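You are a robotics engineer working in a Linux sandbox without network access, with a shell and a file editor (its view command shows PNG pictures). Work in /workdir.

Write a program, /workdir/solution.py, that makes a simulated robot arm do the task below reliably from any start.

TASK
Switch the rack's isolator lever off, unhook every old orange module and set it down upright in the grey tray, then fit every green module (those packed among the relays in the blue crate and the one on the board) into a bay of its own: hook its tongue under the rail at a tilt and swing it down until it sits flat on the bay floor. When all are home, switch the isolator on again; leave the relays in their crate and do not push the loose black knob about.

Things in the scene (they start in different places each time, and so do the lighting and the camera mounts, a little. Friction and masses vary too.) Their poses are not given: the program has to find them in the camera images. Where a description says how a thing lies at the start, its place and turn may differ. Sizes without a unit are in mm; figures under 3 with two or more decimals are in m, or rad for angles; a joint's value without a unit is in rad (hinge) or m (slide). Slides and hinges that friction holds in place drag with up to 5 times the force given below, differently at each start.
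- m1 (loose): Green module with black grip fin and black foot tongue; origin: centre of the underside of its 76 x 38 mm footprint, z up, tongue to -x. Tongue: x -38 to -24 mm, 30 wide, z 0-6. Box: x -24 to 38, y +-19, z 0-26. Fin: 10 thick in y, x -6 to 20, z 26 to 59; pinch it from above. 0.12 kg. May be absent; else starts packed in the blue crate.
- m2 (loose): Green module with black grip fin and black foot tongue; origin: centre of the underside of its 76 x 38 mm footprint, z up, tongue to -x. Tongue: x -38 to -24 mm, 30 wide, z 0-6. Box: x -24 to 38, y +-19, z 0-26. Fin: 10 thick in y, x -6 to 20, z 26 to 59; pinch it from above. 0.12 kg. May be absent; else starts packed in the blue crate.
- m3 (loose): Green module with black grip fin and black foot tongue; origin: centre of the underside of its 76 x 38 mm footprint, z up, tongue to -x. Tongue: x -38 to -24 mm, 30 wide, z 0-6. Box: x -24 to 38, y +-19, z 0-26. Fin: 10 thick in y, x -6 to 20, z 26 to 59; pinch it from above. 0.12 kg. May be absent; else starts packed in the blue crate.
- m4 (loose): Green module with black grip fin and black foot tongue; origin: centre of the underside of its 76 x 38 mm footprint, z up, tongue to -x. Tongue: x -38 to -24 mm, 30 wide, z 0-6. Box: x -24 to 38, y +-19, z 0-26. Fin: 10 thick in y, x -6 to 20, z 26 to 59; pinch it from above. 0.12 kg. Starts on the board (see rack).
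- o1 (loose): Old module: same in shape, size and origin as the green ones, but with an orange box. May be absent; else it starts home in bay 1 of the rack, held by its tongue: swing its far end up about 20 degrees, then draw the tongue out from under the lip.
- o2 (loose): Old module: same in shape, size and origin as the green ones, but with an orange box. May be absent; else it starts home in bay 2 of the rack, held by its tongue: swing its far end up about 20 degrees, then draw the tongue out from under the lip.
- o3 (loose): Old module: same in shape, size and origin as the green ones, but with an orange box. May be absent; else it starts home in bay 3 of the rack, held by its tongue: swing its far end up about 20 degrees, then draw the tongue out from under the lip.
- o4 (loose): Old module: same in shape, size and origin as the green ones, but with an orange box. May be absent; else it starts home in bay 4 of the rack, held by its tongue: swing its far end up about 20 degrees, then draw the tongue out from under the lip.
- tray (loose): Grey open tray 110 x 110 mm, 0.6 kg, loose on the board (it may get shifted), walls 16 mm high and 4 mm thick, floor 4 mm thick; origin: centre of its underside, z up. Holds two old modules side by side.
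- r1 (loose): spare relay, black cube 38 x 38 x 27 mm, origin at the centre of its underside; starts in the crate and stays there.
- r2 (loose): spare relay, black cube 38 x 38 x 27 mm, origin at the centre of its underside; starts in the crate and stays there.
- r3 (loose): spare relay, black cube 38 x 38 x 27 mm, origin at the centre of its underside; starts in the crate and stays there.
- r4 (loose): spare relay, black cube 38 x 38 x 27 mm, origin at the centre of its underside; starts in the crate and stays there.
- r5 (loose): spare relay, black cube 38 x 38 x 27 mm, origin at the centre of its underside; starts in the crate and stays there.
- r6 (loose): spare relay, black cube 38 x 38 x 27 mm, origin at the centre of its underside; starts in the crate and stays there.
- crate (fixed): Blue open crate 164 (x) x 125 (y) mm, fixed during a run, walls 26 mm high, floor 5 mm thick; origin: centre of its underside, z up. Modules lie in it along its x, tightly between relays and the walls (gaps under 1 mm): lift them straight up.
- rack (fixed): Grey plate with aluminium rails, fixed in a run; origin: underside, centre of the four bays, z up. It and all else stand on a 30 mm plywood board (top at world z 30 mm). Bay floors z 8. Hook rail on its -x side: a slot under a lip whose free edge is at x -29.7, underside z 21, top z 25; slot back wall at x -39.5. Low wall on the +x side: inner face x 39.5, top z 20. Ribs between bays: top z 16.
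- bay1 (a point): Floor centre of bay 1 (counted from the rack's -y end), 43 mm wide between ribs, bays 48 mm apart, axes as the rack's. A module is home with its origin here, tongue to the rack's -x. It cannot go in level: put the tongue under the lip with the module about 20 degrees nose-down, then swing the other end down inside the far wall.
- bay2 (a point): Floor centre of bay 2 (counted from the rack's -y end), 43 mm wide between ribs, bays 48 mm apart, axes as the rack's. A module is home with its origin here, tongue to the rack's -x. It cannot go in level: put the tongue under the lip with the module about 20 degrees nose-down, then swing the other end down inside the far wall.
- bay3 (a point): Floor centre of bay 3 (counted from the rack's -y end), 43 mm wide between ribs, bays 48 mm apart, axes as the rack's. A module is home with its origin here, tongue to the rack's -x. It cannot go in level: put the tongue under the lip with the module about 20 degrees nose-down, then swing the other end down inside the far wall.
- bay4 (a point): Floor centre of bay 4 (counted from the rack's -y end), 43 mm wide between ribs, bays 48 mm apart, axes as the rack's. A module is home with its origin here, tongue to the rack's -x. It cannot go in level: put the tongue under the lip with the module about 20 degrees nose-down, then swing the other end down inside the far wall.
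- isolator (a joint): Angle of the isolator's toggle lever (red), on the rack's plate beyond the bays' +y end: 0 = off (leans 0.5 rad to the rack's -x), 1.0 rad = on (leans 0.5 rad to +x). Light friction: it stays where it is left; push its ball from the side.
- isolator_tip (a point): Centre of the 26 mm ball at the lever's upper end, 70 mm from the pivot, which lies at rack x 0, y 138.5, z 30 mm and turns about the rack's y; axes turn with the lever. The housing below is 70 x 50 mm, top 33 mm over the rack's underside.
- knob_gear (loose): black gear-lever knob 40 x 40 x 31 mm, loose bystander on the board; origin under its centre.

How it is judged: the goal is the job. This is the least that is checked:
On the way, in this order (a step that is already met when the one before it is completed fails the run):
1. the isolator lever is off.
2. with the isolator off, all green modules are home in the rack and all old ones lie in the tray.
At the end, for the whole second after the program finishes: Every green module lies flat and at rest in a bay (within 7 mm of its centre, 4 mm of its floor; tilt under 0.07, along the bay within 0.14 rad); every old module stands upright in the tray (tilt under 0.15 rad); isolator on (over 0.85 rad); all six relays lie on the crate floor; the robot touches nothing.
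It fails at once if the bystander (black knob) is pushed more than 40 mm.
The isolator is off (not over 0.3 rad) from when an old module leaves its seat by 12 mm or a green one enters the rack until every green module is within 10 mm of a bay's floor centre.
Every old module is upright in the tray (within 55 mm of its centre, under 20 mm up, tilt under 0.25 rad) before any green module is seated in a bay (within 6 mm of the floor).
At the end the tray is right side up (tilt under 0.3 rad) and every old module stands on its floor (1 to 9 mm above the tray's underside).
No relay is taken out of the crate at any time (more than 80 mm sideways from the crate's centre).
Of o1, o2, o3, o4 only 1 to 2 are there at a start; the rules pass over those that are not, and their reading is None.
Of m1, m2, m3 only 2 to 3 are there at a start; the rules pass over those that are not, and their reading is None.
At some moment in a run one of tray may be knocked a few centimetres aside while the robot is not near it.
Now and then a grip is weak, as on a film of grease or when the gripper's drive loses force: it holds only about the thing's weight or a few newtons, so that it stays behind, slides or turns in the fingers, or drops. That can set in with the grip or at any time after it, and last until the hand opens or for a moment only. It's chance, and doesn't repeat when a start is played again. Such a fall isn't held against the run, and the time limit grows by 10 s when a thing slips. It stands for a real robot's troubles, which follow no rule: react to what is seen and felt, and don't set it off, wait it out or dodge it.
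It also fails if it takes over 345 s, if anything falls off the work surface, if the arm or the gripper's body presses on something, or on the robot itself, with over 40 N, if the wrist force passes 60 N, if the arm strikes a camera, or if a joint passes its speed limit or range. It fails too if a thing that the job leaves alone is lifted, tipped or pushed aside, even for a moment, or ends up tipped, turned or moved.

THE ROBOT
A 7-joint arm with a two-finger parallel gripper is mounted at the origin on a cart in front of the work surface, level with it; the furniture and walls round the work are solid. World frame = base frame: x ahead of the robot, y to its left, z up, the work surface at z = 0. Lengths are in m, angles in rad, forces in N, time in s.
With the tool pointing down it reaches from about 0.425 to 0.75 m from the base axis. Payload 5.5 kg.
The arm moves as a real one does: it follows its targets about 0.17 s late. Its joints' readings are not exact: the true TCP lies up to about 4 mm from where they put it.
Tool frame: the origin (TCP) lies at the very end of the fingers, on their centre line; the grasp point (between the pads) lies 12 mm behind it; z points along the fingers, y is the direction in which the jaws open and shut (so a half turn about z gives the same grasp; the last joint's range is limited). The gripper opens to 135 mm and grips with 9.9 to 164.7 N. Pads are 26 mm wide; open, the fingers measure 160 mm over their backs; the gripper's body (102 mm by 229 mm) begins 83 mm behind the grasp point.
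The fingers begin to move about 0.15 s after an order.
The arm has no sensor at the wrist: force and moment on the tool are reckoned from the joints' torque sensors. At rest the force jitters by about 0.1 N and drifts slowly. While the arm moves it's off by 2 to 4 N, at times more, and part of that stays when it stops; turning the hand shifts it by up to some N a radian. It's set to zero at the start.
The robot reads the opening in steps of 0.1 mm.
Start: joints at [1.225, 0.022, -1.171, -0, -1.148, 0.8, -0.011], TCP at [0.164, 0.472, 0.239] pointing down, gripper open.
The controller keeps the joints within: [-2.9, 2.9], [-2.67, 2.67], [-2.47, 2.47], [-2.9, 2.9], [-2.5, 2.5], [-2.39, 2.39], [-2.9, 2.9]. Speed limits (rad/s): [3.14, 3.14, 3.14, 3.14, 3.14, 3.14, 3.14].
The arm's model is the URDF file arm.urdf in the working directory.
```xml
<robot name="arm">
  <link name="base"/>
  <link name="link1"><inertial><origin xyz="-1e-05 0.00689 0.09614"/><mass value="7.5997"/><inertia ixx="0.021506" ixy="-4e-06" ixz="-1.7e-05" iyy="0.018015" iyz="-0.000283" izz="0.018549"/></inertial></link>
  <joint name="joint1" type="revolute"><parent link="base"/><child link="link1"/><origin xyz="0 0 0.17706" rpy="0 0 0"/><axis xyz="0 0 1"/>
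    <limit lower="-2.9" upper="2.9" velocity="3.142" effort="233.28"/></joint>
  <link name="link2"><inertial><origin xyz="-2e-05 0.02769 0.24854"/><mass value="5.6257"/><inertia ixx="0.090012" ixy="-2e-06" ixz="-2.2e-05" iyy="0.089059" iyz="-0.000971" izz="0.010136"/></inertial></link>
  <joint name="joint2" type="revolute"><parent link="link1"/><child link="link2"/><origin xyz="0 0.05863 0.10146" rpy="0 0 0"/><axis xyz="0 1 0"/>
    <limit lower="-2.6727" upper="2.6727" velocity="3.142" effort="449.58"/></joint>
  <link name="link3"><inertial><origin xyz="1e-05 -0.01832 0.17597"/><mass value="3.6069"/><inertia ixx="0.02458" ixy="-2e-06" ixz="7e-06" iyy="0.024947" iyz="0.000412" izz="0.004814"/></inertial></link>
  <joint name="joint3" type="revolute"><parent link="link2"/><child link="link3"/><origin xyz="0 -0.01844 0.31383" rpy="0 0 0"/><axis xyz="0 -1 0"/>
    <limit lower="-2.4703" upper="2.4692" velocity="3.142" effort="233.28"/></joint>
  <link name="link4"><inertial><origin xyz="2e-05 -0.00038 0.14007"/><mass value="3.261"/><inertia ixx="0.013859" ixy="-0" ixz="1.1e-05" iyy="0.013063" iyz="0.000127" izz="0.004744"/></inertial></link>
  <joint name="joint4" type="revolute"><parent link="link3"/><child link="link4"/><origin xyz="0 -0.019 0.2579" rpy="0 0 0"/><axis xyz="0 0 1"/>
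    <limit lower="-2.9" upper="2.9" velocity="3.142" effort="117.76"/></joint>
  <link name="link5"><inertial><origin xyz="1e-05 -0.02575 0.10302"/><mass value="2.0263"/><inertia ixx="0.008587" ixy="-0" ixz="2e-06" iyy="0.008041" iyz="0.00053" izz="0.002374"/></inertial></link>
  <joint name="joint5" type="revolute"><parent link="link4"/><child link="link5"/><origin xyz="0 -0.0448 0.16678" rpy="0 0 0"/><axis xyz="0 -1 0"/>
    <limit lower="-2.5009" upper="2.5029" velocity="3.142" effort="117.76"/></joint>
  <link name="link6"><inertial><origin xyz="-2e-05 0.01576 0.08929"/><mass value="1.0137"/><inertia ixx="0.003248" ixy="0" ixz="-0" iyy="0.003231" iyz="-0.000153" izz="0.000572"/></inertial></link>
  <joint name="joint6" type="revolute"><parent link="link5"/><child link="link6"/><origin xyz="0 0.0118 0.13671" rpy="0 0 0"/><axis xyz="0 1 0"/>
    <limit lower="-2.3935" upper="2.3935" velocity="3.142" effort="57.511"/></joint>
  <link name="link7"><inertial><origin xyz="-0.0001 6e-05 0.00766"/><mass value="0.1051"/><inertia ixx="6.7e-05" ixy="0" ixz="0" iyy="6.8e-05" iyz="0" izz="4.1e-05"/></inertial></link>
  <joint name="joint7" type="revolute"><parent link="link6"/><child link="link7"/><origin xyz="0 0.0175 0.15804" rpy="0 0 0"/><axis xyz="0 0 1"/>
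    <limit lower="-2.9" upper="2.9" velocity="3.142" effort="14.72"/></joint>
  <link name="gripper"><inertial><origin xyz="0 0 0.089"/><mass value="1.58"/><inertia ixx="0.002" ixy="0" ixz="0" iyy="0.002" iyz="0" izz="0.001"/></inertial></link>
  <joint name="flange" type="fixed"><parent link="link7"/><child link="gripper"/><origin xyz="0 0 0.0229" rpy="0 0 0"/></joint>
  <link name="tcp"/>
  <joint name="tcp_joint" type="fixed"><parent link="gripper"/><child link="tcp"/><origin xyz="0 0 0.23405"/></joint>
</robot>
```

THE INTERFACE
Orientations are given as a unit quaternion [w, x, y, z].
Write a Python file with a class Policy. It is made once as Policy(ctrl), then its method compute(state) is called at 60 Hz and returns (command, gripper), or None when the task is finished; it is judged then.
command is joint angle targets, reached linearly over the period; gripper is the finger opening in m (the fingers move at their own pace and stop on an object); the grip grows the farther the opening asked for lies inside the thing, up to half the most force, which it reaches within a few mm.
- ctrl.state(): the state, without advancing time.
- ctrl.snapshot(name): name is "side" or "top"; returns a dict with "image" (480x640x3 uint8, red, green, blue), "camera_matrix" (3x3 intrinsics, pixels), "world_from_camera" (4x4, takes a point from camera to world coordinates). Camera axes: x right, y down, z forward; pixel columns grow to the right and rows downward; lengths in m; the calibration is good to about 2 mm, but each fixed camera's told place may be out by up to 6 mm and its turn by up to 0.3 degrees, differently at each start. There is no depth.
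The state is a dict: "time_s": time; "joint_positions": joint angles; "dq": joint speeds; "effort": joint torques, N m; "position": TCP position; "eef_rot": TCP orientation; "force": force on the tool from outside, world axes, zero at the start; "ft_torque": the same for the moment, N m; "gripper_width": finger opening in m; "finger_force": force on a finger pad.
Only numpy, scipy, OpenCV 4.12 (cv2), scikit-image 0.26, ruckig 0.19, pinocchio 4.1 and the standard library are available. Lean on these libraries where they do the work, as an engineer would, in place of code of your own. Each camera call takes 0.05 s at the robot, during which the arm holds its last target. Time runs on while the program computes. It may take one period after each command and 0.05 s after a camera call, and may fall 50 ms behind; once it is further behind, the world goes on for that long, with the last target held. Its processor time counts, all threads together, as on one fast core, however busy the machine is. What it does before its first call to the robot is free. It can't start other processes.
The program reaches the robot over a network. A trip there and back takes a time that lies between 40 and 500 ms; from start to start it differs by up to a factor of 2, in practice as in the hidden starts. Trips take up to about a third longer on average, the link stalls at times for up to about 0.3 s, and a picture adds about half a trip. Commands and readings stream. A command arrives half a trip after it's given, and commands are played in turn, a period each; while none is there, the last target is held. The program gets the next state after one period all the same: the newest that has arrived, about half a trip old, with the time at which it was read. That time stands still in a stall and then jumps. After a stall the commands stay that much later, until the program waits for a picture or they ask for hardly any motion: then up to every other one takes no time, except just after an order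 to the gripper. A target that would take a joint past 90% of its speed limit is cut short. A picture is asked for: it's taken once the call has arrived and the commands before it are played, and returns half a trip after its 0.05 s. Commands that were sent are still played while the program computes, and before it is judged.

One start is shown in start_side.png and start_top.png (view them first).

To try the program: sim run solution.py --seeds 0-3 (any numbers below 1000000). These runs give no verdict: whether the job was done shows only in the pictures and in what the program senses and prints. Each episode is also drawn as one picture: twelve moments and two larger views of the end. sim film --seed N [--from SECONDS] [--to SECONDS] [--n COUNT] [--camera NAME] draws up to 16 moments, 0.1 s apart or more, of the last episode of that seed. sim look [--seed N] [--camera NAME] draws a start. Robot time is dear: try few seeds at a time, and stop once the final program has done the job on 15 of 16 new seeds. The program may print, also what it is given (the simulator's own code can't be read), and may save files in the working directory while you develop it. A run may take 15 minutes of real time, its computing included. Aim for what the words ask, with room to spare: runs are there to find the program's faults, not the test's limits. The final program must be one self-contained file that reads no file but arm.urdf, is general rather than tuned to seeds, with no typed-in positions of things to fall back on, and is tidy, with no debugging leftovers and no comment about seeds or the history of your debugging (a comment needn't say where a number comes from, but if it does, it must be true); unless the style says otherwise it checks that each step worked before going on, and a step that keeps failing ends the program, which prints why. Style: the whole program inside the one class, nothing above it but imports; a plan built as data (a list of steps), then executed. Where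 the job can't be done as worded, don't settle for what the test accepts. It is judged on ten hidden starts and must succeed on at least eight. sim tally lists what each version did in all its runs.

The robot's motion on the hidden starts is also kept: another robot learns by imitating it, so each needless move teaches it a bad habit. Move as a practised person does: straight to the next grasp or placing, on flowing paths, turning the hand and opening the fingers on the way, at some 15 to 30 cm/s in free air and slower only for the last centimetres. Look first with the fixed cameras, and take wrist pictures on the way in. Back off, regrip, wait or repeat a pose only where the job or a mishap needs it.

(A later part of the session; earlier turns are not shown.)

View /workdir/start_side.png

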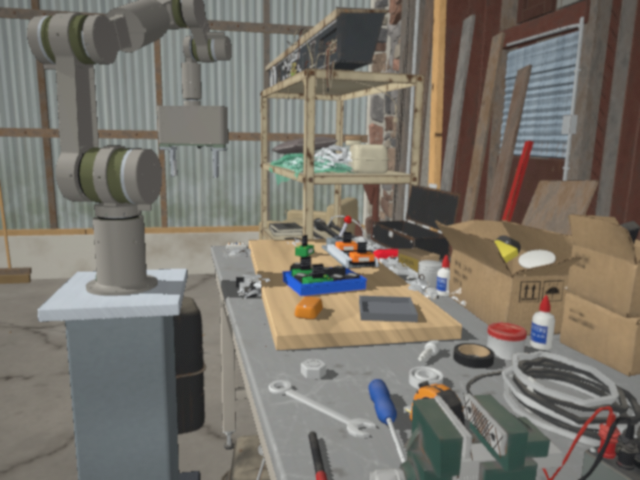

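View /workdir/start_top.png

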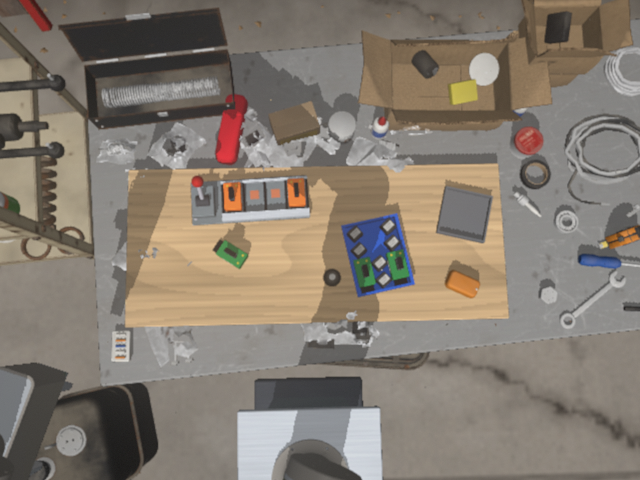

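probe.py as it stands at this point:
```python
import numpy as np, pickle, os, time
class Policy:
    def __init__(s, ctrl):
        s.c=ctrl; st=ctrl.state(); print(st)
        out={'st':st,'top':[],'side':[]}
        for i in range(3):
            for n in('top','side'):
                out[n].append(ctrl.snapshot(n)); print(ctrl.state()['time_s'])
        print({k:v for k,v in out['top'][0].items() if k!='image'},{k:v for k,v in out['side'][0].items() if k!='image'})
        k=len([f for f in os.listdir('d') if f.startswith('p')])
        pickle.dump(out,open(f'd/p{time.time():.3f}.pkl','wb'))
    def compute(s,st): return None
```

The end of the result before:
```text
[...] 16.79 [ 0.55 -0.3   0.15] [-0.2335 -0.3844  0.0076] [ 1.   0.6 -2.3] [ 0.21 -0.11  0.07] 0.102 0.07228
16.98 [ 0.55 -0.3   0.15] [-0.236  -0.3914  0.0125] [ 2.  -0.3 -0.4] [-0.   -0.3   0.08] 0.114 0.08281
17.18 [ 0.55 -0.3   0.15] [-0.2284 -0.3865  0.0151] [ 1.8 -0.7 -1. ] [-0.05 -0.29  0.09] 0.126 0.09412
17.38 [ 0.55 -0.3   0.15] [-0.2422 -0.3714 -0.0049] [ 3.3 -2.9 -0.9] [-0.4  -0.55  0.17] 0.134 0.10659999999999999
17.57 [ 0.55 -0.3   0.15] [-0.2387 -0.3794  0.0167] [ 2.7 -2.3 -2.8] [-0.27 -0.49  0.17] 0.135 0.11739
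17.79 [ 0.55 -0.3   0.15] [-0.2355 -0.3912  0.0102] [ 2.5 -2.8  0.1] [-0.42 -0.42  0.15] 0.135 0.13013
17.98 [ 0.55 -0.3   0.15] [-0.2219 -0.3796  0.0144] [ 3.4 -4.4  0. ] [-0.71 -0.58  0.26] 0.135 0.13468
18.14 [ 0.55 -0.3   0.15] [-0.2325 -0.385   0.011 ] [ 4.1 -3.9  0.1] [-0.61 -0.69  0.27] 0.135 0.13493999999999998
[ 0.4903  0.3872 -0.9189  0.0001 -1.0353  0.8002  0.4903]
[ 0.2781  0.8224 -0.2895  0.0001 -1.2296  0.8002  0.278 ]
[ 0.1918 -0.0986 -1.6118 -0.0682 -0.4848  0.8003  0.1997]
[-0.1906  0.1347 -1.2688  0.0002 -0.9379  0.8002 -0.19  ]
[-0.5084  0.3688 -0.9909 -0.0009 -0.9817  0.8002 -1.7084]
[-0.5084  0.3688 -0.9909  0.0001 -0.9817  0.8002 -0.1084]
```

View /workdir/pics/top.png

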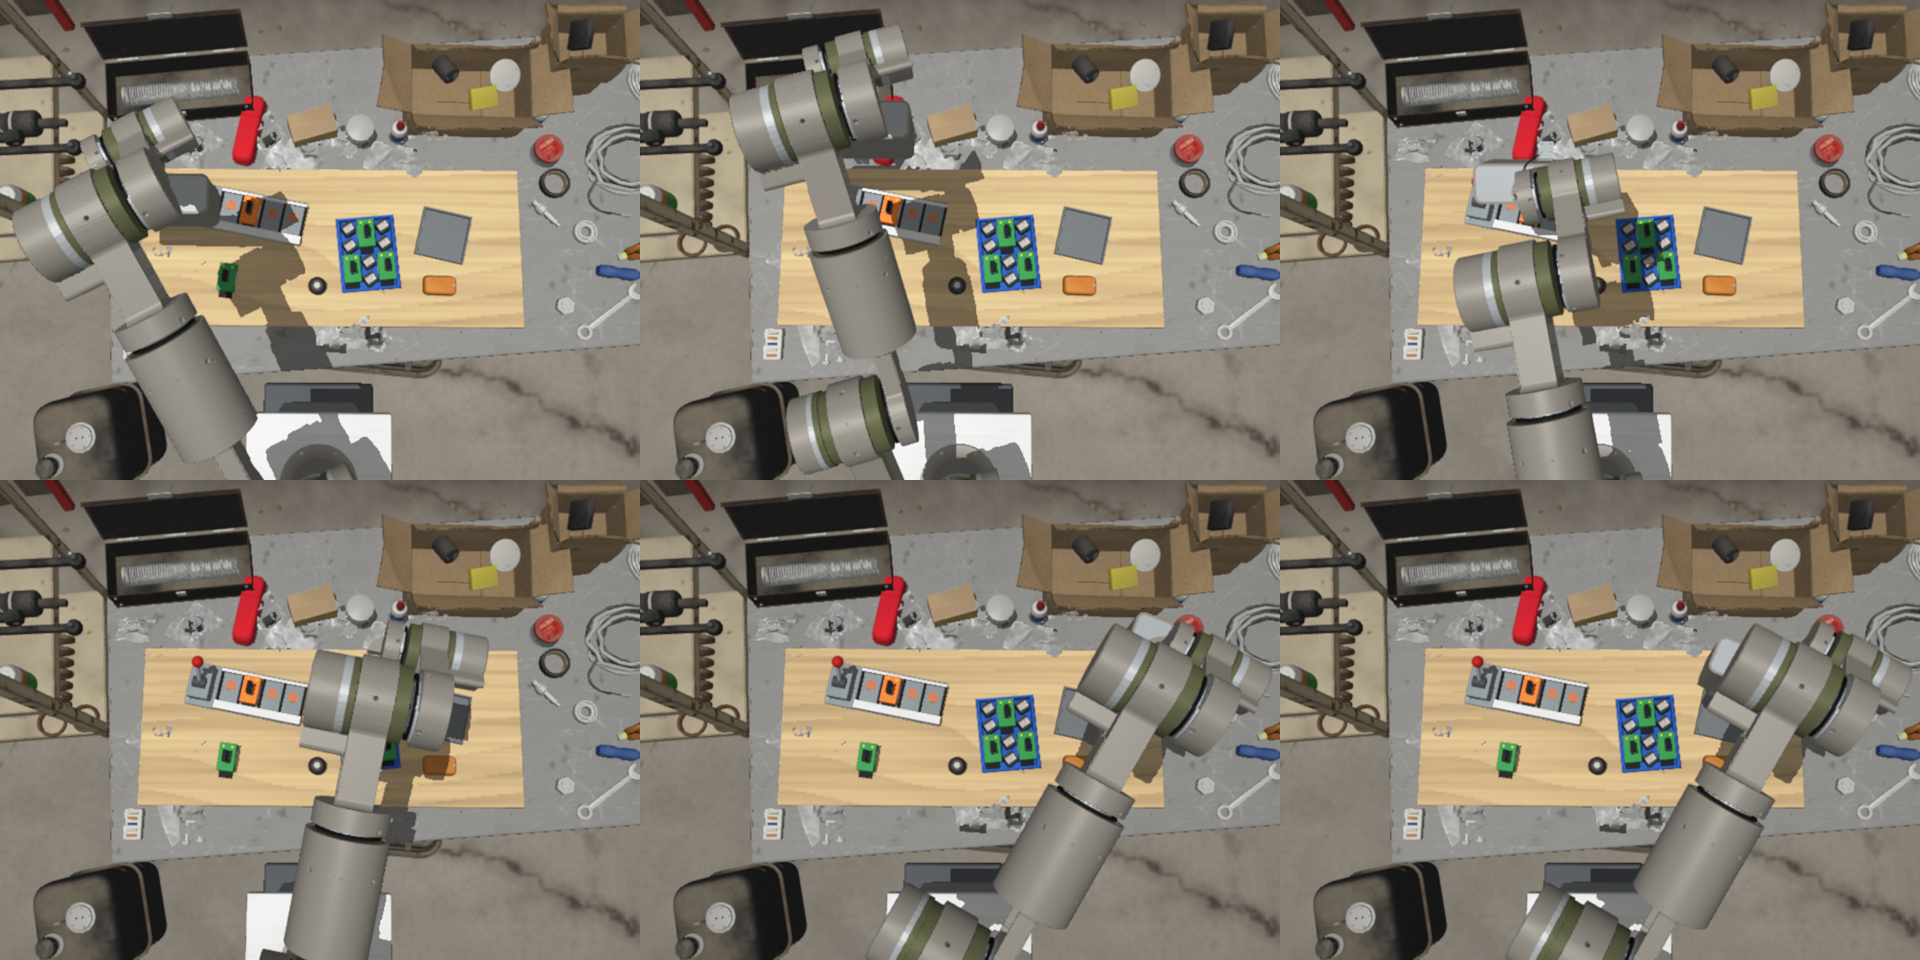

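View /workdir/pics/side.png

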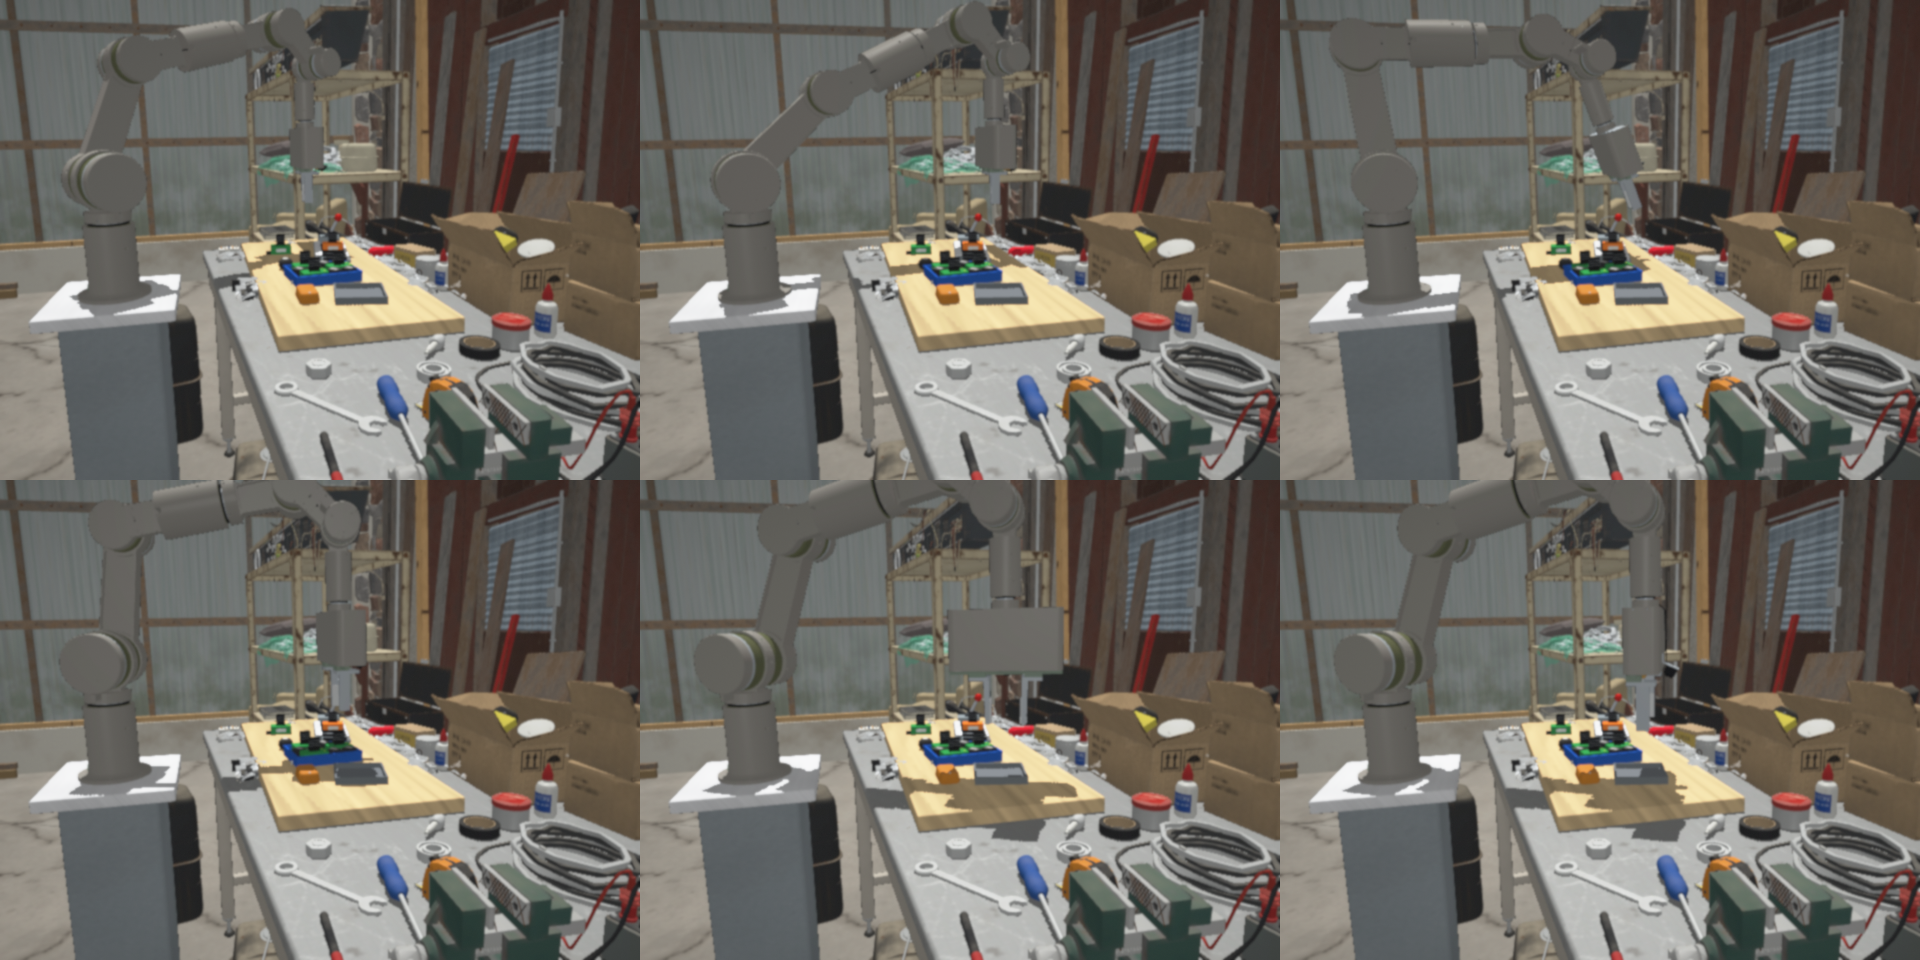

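```bash
cd /workdir; rm d/p*; cat > probe.py <<'E'
import pickle, time
class Policy:
    def __init__(s, ctrl):
        f=f'd/p{time.time():.4f}.pkl'; pickle.dump({n:ctrl.snapshot(n) for n in('top','side')},open(f,'wb')); print(f)
    def compute(s,st): return None
E
sim run probe.py --seeds 0-15 > o.txt; python - <<'E'
import re,os,pickle,cv2,numpy as np
t=open('o.txt').read()
for s,f in re.findall(r'seed (\d+): ran.*?(d/p[\d.]+pkl)',t,re.S): os.rename(f,f'd/s{s}.pkl')
def ortho(c,z,x0,x1,y0,y1,r):
    X,Y=np.meshgrid(np.arange(x1,x0,-r),np.arange(y1,y0,-r),indexing='ij')
    T=np.linalg.inv(c['world_from_camera']);P=np.stack([X,Y,0*X+z],-1)@T[:3,:3].T+T[:3,3];P=P@c['camera_matrix'].T
    return cv2.remap(c['image'],(P[...,0]/P[...,2]).astype('f'),(P[...,1]/P[...,2]).astype('f'),cv2.INTER_CUBIC)[:,:,::-1]
o=[ortho(pickle.load(open(f'd/s{s}.pkl','rb'))['top'],0.03,0.3,0.78,-0.5,0.5,0.002) for s in range(16)]
cv2.imwrite('pics/m.png',np.vstack([np.hstack(o[i:i+4]) for i in range(0,16,4)]))
E
```

View /workdir/pics/m.png

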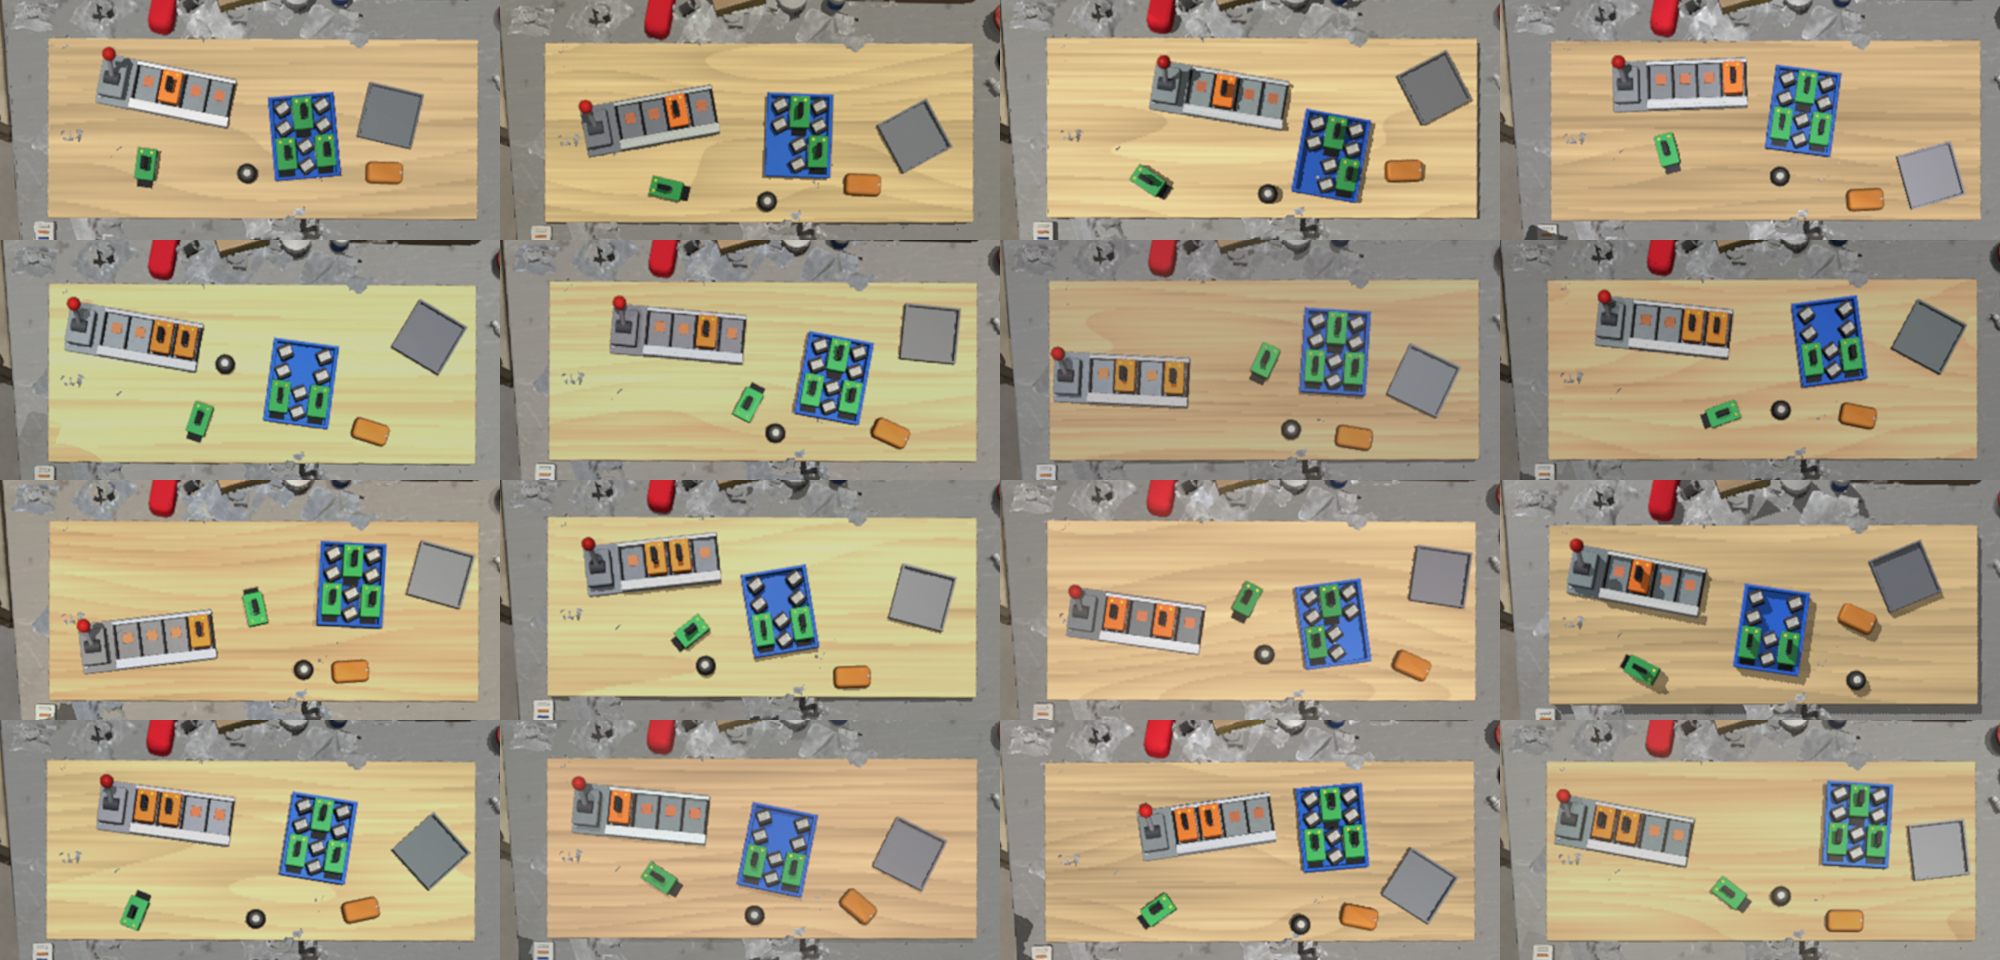

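```bash
cd /workdir; cat > v0.py <<'E'
import pickle,cv2,numpy as np
from scipy.spatial.transform import Rotation as Rot
def pose(x,y,z,yaw=0,pitch=0,roll=0):
    T=np.eye(4);T[:3,:3]=Rot.from_euler('ZYX',[yaw,pitch,roll]).as_matrix();T[:3,3]=x,y,z;return T
def proj(c,P):
    T=c['world_from_camera'];p=(P-T[:3,3])@T[:3,:3]@c['camera_matrix'].T;return p[...,:2]/p[...,2:]
def back(c,uv,z):
    T=c['world_from_camera'];d=T[:3,:3]@np.linalg.solve(c['camera_matrix'],[*uv,1]);return T[:3,3]+d*(z-T[2,3])/d[2]
def view(c,T,z,xr,yr,r):
    X,Y=np.meshgrid(np.arange(xr[1],xr[0],-r),np.arange(yr[1],yr[0],-r),indexing='ij')
    uv=proj(c,np.stack([X,Y,0*X+z],-1)/1000@T[:3,:3].T+T[:3,3]).astype('f')
    return cv2.remap(c['image'],uv[...,0],uv[...,1],cv2.INTER_CUBIC)[:,:,::-1]
def rack0(c):
    im=c['image'].astype('f');R,G,B=im.transpose(2,0,1)
    n,l,st,ce=cv2.connectedComponentsWithStats(((R>1.8*G)&(R>1.8*B)&(R>80)&(G-B<0.25*(R-B))).astype('u1'))
    best=(-1e9,)
    for i in range(1,n):
        if not 50<st[i,4]<220: continue
        b=back(c,ce[i],0.1214)
        for yaw in np.arange(-np.pi,np.pi,0.02):
            T=pose(*b,yaw)@pose(-.0336,-.1385,-.0914)
            def f(P):
                uv=np.clip(proj(c,np.array(P)/1000@T[:3,:3].T+T[:3,3]).round().astype(int),0,[639,479]);return (R-B)[uv[:,1],uv[:,0]].mean()
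            s=f([(x,y+dy,8) for y in(-72,-24,24,72) for x in (0,10) for dy in(-8,8)])-f([(-38,y,25) for y in range(-90,150,20)])
            if s>best[0]: best=(s,T,st[i,4])
    return best
if __name__=='__main__':
    o=[]
    for s in range(16):
        c=pickle.load(open(f'd/s{s}.pkl','rb'))['top'];sc,T,a=rack0(c);print(s,sc,a,T[:3,3])
        o.append(view(c,T,16,(-70,70),(-120,200),0.66))
    cv2.imwrite('pics/m.png',np.vstack([np.hstack(o[i:i+4]) for i in range(0,16,4)]))
E
python v0.py
```

View /workdir/pics/m.png

```text
0 103.708336 99 [0.76085777 0.17610215 0.03      ]
1 73.395836 104 [0.55040398 0.16471334 0.03      ]
2 81.5625 87 [0.58374879 0.02847414 0.03      ]
3 110.875 97 [0.75417265 0.16901396 0.03      ]
4 81.604164 99 [0.57541807 0.19828262 0.03      ]
5 114.604164 97 [0.75262167 0.16971412 0.03      ]
6 64.520836 95 [0.50324289 0.21981805 0.03      ]
7 85.770836 102 [0.74992344 0.17795086 0.03      ]
8 94.458336 103 [0.4645228  0.16997174 0.03      ]
9 91.666664 56 [0.69656967 0.18480525 0.03      ]
10 92.770836 97 [0.49583017 0.19138419 0.03      ]
11 83.416664 91 [0.57663614 0.19122408 0.03      ]
12 105.166664 57 [0.69365904 0.20005324 0.03      ]
13 108.270836 98 [0.59265239 0.1823017  0.03      ]
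14 119.895836 109 [0.57288961 0.05232396 0.03      ]
15 84.770836 96 [0.55655778 0.21415001 0.03      ]
```

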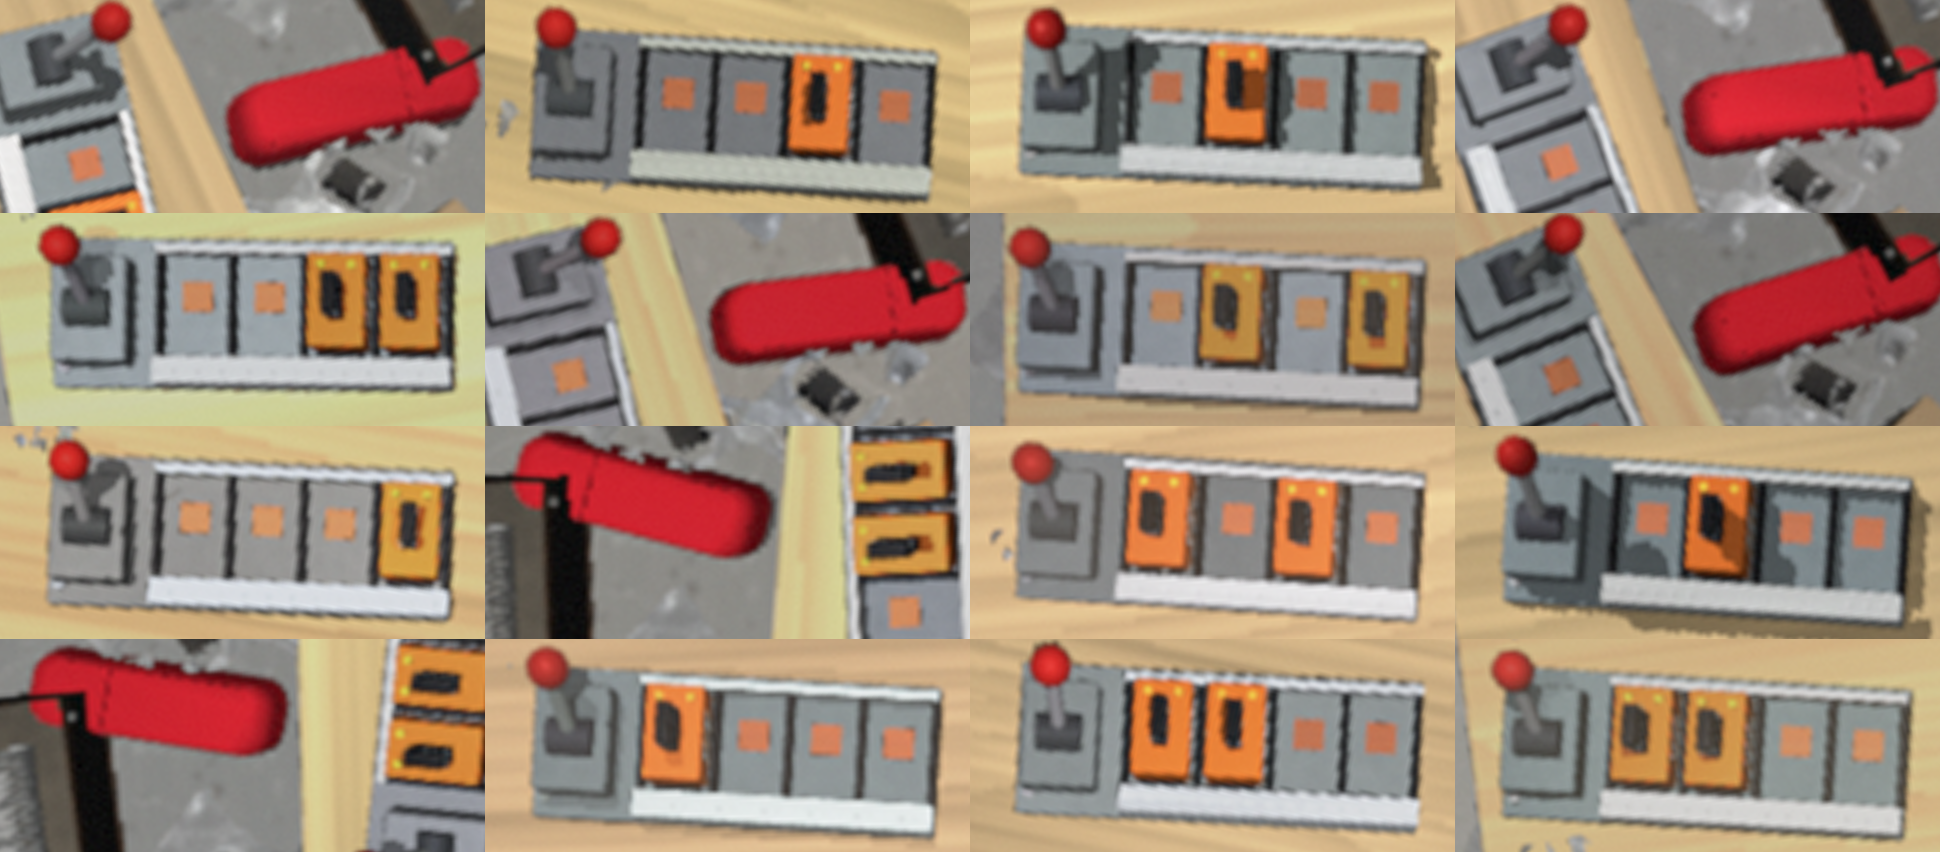

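```bash
cd /workdir; cat > v1.py <<'E'
from v0 import *
import time
from scipy.optimize import least_squares, approx_fprime
cv2.setNumThreads(1)
CORN=np.array([[i>>2&1,2+(i>>1&1),4+(i&1)] for i in range(8)])
FACES=np.array([[0,1,3,2],[4,6,7,5],[0,4,5,1],[2,3,7,6],[0,2,6,4],[1,5,7,3]])
def corners(T,boxes): return np.array(boxes,float)[:,CORN]/1000@T[:3,:3].T+T[:3,3]
def cover(c,parts,roi,sigma,S=4):
    x0,y0,w,h=roi;lab=np.zeros((h*S,w*S),'u1');n=1
    for T,boxes in parts:
        B=np.array(boxes,float);eye=(c['world_from_camera'][:3,3]-T[:3,3])@T[:3,:3]*1000
        uv=(((proj(c,corners(T,B))-(x0,y0)+.5)*S-.5)*16).round().astype(np.int32)
        for b,p in zip(B,uv):
            for f in range(6):
                if (eye[f//2]-b[f])*(f%2-.5)>0: cv2.fillConvexPoly(lab,p[FACES[f]],int(n+b[6]*3+f//2),shift=4)
        n+=3*int(B[:,6].max()+1)
    pix=(np.arange(h*S)//S*w)[:,None]+np.arange(w*S)//S
    A=np.bincount((pix*n+lab).ravel(),minlength=h*w*n).reshape(h,w,n).astype('f')/S**2
    return cv2.GaussianBlur(A,(0,0),sigma)
def resid_fn(c,parts,extra,M=np.eye(3),sig=0.8):
    uv=np.vstack([proj(c,corners(T,b)).reshape(-1,2) for T,b in parts]);m=4+int(3*extra)
    x0,y0=np.maximum(uv.min(0).astype(int)-m,0);x1,y1=np.minimum(uv.max(0).astype(int)+m+1,(640,480));roi=x0,y0,x1-x0,y1-y0
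    im=c['image'][y0:y1,x0:x1].astype('f')@M.astype('f')
    if extra: im=cv2.GaussianBlur(im,(0,0),extra)
    sigma=np.hypot(sig,extra)
    out=(cover(c,parts,roi,sigma)[...,:1]>.97).astype('f')
    bg=cv2.GaussianBlur(im*out,(0,0),2+extra)/(cv2.GaussianBlur(out,(0,0),2+extra)[...,None]+1e-6)
    near=cv2.dilate(1-out,np.ones((3,3)))>0
    def f(parts,show=False):
        A=cover(c,parts,roi,sigma);y=(im-A[...,:1]*bg)[near];a=A[near][:,1:]
        col=np.linalg.solve(a.T@a+1e-3*np.eye(a.shape[1]),a.T@y)
        if show: return np.hstack([im,A[...,:1]*bg+A[...,1:]@col])
        return (y-a@col).ravel()
    return f
def fit(c,build,x,stages=(1.5,0),M=np.eye(3),sig=0.8):
    for e in stages:
        f=resid_fn(c,build(x),e,M,sig);g=lambda x:f(build(x))
        r=least_squares(g,x,jac=lambda x:approx_fprime(x,g,0.7),loss='soft_l1',f_scale=8,max_nfev=8,ftol=2e-3,x_scale=3.);x=r.x
    return x,np.sqrt(np.mean(r.fun**2)),f
def module(D): return [(-38,-24,-15,15,0,6,0),(-24,38,-19,19,0,26,1)]+[(D['dx']-D['dr'],D['dx']+D['dr'],y-D['dr'],y+D['dr'],26,26.5,2) for y in(-D['dy'],D['dy'])]+[(-6,20,-5,5,26,59,3)]
def rack(D):
    return [(D['px0'],D['px1'],D['py0'],D['py1'],0,8,0)]+[(D['cx']-D['cw'],D['cx']+D['cw'],y-D['ch'],y+D['ch'],8,8.2,1) for y in(-72,-24,24,72)]+[(39.5,D['wx'],-D['ry'],D['ry'],8,20,2)]+[(-39.5,39.5,y-2.5,y+2.5,8,16,3) for y in(-96,-48,0,48,96)]+[(D['rx'],-29.7,-D['ry'],D['ry'],8,25,2),(-35,35,113.5,163.5,8,33,4),(-D['hx'],D['hx'],138.5-D['hy'],138.5+D['hy'],33,38,5)]
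D=dict(dx=31,dy=10,dr=3,px0=-49,px1=46,py0=-99,py1=168,cx=10,cw=10,ch=10,wx=45,ry=98,rx=-48,hx=10,hy=14)
def board(c):
    h,s,v=cv2.split(cv2.cvtColor(c['image'],cv2.COLOR_RGB2HSV))
    m=cv2.morphologyEx(((h>8)&(h<45)&(s>55)&(v>110)).astype('u1'),cv2.MORPH_OPEN,np.ones((5,5)))
    cs=cv2.findContours(m,cv2.RETR_EXTERNAL,cv2.CHAIN_APPROX_SIMPLE)[0]
    return cv2.fillConvexPoly(np.zeros_like(m),cv2.convexHull(max(cs,key=cv2.contourArea)),1)
def rack1(c):
    im=c['image'].astype('f');R,G,B=im.transpose(2,0,1);bd=board(c)
    n,l,st,ce=cv2.connectedComponentsWithStats(((R>1.8*G)&(R>1.8*B)&(R>80)&(G-B<0.25*(R-B))).astype('u1'))
    best=(-1e9,)
    for i in range(1,n):
        if not 50<st[i,4]<220: continue
        b=back(c,ce[i],0.1214)
        for yaw in np.arange(-np.pi,np.pi,0.02):
            T=pose(*b,yaw)@pose(-.0336,-.1385,-.0914)
            def f(I,P):
                uv=np.clip(proj(c,np.array(P)/1000@T[:3,:3].T+T[:3,3]).round().astype(int),0,[639,479]);return I[uv[:,1],uv[:,0]].mean()
            rail=[(x,y,22) for y in range(-90,91,20) for x in(-39,42)]
            s=f(B*bd,rail)-f(B,[(x,y,16) for x in(-15,0,15,30) for y in(-96,-48,0,48,96)])
            if s>best[0]: best=(s,T,st[i,4])
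    return best
def planar(T,x): return T@pose(x[0]/1000,x[1]/1000,0,x[2]*.01)
if __name__=='__main__':
    o=[];S=[]
    for s in range(16):
        c=pickle.load(open(f'd/s{s}.pkl','rb'))['top'];sc,T,a=rack1(c)
        hs=cv2.cvtColor(c['image'],cv2.COLOR_RGB2HSV)
        sat=[np.median([hs[tuple(proj(c,(T@[x/1000,(y+dy)/1000,.034,1])[:3]).round().astype(int)[::-1])][1] for x in(-16,-12,30) for dy in(-9,0,9)]) for y in(-72,-24,24,72)]
        olds=[y for y,k in zip((-72,-24,24,72),sat) if k>100]
        def build(x,D=D,T=T,olds=olds):
            Tr=planar(T,x);return [(Tr,rack(D))]+[(Tr@pose(0,y/1000,.008),module(D)[1:]) for y in olds]
        t=time.time();x,e,f=fit(c,build,np.zeros(3));print(s,round(sc),sat,x.round(2),round(e,1),round(time.time()-t,2))
        S.append((c,build,x,f));o.append(cv2.resize(f(build(x),True).clip(0,255).astype('u1')[...,::-1],(980,240),interpolation=cv2.INTER_CUBIC))
    cv2.imwrite('pics/m.png',np.vstack([np.hstack(o[i:i+2]) for i in range(0,12,2)]))
    for sig in(.6,.7,.8,.9,1.): print(sig,np.mean([np.abs(resid_fn(c,b(x),0,sig=sig)(b(x))).mean() for c,b,x,f in S]))
    K=list(D)
    for c,b,x,f in S[:8]:
        y,e,_=fit(c,lambda y:b(y[:3],dict(zip(K,np.array(list(D.values()))+y[3:]))),np.r_[x,np.zeros(len(K))],(0,0));print(round(e,1),(y[:3]-x).round(1),dict(zip(K,(np.array(list(D.values()))+y[3:]).round(1).tolist())))
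E
OMP_NUM_THREADS=1 python v1.py
```

View /workdir/pics/m.png

```text
0 171 [np.float64(17.0), np.float64(16.0), np.float64(184.0), np.float64(16.0)] [-1.15 -0.84 -1.57] 15.9 0.13
1 140 [np.float64(12.0), np.float64(196.0), np.float64(12.0), np.float64(12.0)] [-0.83  1.1  -2.07] 13.2 0.17
2 125 [np.float64(16.0), np.float64(17.0), np.float64(195.0), np.float64(17.0)] [-1.03 -1.29 -4.43] 20.7 0.11
3 138 [np.float64(181.0), np.float64(14.0), np.float64(15.0), np.float64(15.0)] [ 1.54 -0.37 -2.55] 16.0 0.1
4 153 [np.float64(180.0), np.float64(180.0), np.float64(21.0), np.float64(21.0)] [ 0.51 -0.08 -3.27] 17.0 0.22
5 157 [np.float64(10.0), np.float64(179.0), np.float64(11.0), np.float64(12.0)] [ 1.11  0.38 -0.84] 13.2 0.09
6 116 [np.float64(162.0), np.float64(18.0), np.float64(166.0), np.float64(22.0)] [-3.05 -0.07 -2.73] 13.3 0.16
7 125 [np.float64(182.0), np.float64(184.0), np.float64(19.0), np.float64(18.0)] [-1.84  0.1  -4.81] 13.8 0.19
8 160 [np.float64(174.0), np.float64(5.0), np.float64(5.0), np.float64(5.0)] [-1.62 -0.26 -2.43] 16.6 0.1
9 145 [np.float64(20.0), np.float64(168.0), np.float64(165.0), np.float64(21.0)] [-1.53  0.13 -2.97] 15.3 0.17
10 152 [np.float64(2.0), np.float64(178.0), np.float64(2.0), np.float64(179.0)] [-1.12  0.55 -4.03] 13.9 0.13
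11 138 [np.float64(28.0), np.float64(27.0), np.float64(200.0), np.float64(27.0)] [-0.8  -1.05 -2.27] 17.5 0.09
12 141 [np.float64(16.0), np.float64(17.0), np.float64(182.0), np.float64(184.0)] [-3.06  0.92 -5.06] 15.9 0.21
13 146 [np.float64(14.0), np.float64(15.0), np.float64(15.0), np.float64(178.0)] [-0.18 -0.8  -1.37] 12.2 0.1
14 142 [np.float64(12.0), np.float64(12.0), np.float64(192.0), np.float64(190.0)] [ 0.41  0.82 -3.05] 13.8 0.2
15 128 [np.float64(15.0), np.float64(15.0), np.float64(162.0), np.float64(164.0)] [-1.17 -0.14 -1.95] 12.3 0.15
0.6 9.806359790727125
0.7 9.574543859924766
0.8 9.695634271018125
0.9 10.064712124784812
1.0 10.54981339441891
13.8 [-0.2 -0.  -0.1] {'dx': 31.3, 'dy': 10.9, 'dr': 3.6, 'px0': -47.5, 'px1': 38.6, 'py0': -99.0, 'py1': 168.0, 'cx': 12.6, 'cw': 9.9, 'ch': 10.1, 'wx': 45.3, 'ry': 99.8, 'rx': -47.8, 'hx': 10.7, 'hy': 15.7}
12.7 [-0.3 -0.1 -0. ] {'dx': 30.8, 'dy': 10.4, 'dr': 1.4, 'px0': -47.9, 'px1': 46.3, 'py0': -99.0, 'py1': 167.7, 'cx': 12.7, 'cw': 9.8, 'ch': 9.8, 'wx': 45.5, 'ry': 98.3, 'rx': -47.7, 'hx': 10.8, 'hy': 14.0}
19.3 [-0.4 -0.2  0.1] {'dx': 32.3, 'dy': 11.4, 'dr': 3.2, 'px0': -47.3, 'px1': 37.7, 'py0': -95.6, 'py1': 169.1, 'cx': 12.7, 'cw': 9.6, 'ch': 9.9, 'wx': 45.1, 'ry': 97.3, 'rx': -47.7, 'hx': 14.9, 'hy': 15.6}
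14.2 [-0.3  0.2  0. ] {'dx': 32.0, 'dy': 10.3, 'dr': 2.1, 'px0': -47.5, 'px1': 40.3, 'py0': -96.9, 'py1': 167.9, 'cx': 12.3, 'cw': 10.2, 'ch': 9.8, 'wx': 44.8, 'ry': 97.7, 'rx': -47.6, 'hx': 10.9, 'hy': 14.2}
14.6 [-0.3  0.  -0. ] {'dx': 30.6, 'dy': 10.8, 'dr': 2.7, 'px0': -47.1, 'px1': 39.7, 'py0': -98.4, 'py1': 167.6, 'cx': 12.5, 'cw': 9.9, 'ch': 10.0, 'wx': 45.4, 'ry': 98.3, 'rx': -47.3, 'hx': 15.2, 'hy': 14.4}
11.0 [-0.3  0.1 -0.1] {'dx': 30.3, 'dy': 10.5, 'dr': 2.3, 'px0': -47.3, 'px1': 38.2, 'py0': -98.4, 'py1': 167.0, 'cx': 12.2, 'cw': 9.8, 'ch': 9.6, 'wx': 44.7, 'ry': 98.4, 'rx': -47.5, 'hx': 11.1, 'hy': 14.3}
11.6 [-0.3  0.5  0.2] {'dx': 30.9, 'dy': 10.3, 'dr': 1.6, 'px0': -47.6, 'px1': 38.9, 'py0': -97.9, 'py1': 167.1, 'cx': 13.3, 'cw': 9.8, 'ch': 9.8, 'wx': 46.4, 'ry': 98.4, 'rx': -47.8, 'hx': 13.8, 'hy': 14.5}
12.0 [-0.2  0.   0.1] {'dx': 30.6, 'dy': 10.6, 'dr': 2.7, 'px0': -47.5, 'px1': 40.6, 'py0': -98.5, 'py1': 168.5, 'cx': 12.5, 'cw': 10.2, 'ch': 10.1, 'wx': 45.2, 'ry': 98.4, 'rx': -47.8, 'hx': 11.6, 'hy': 14.6}
```

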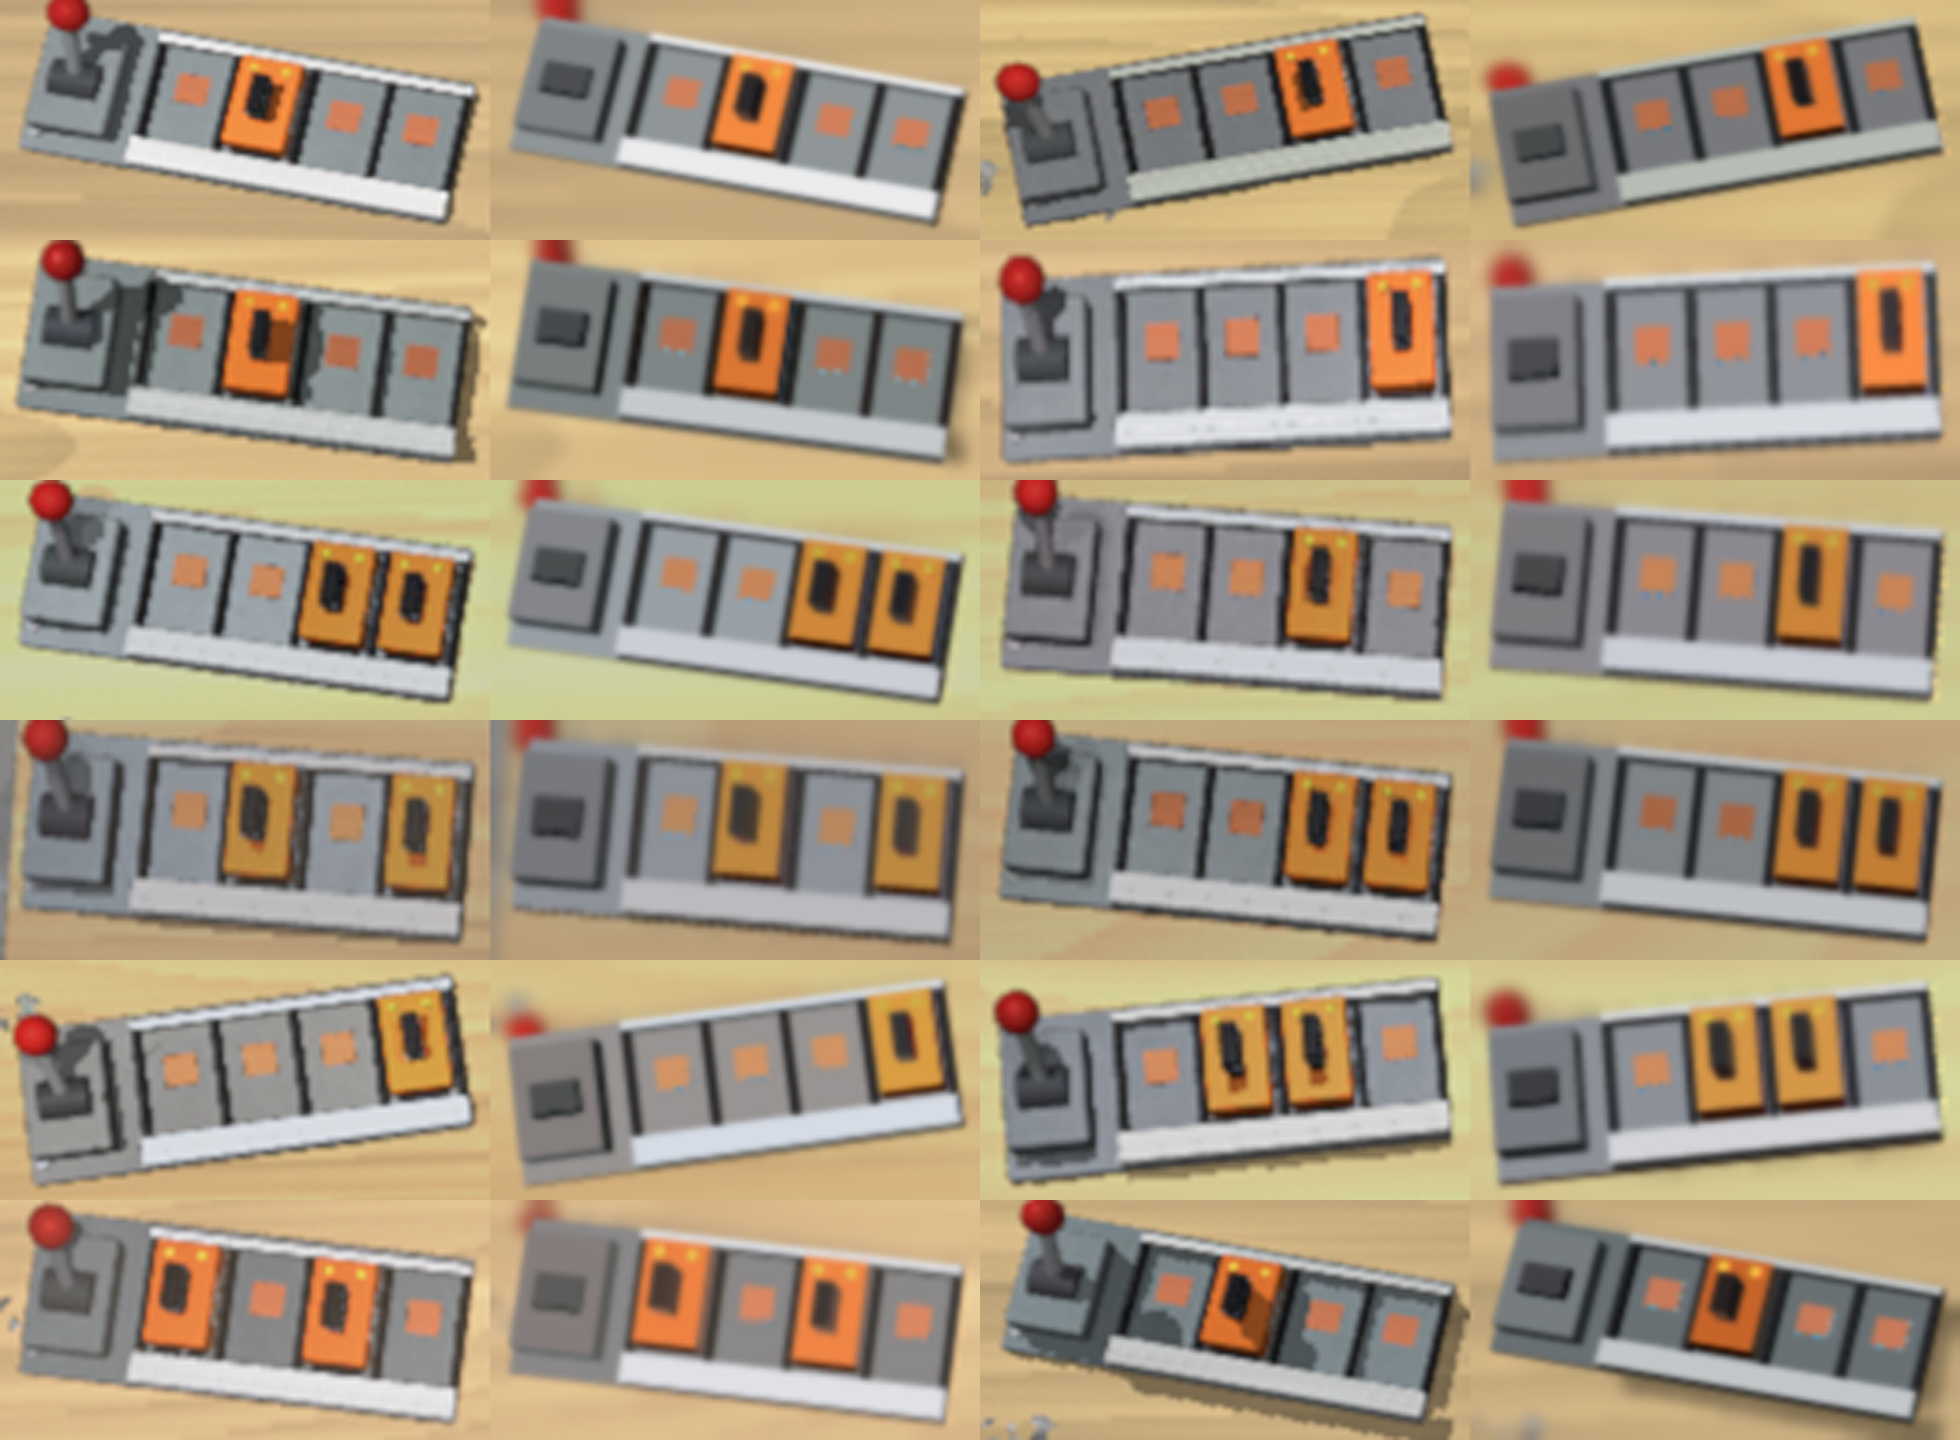

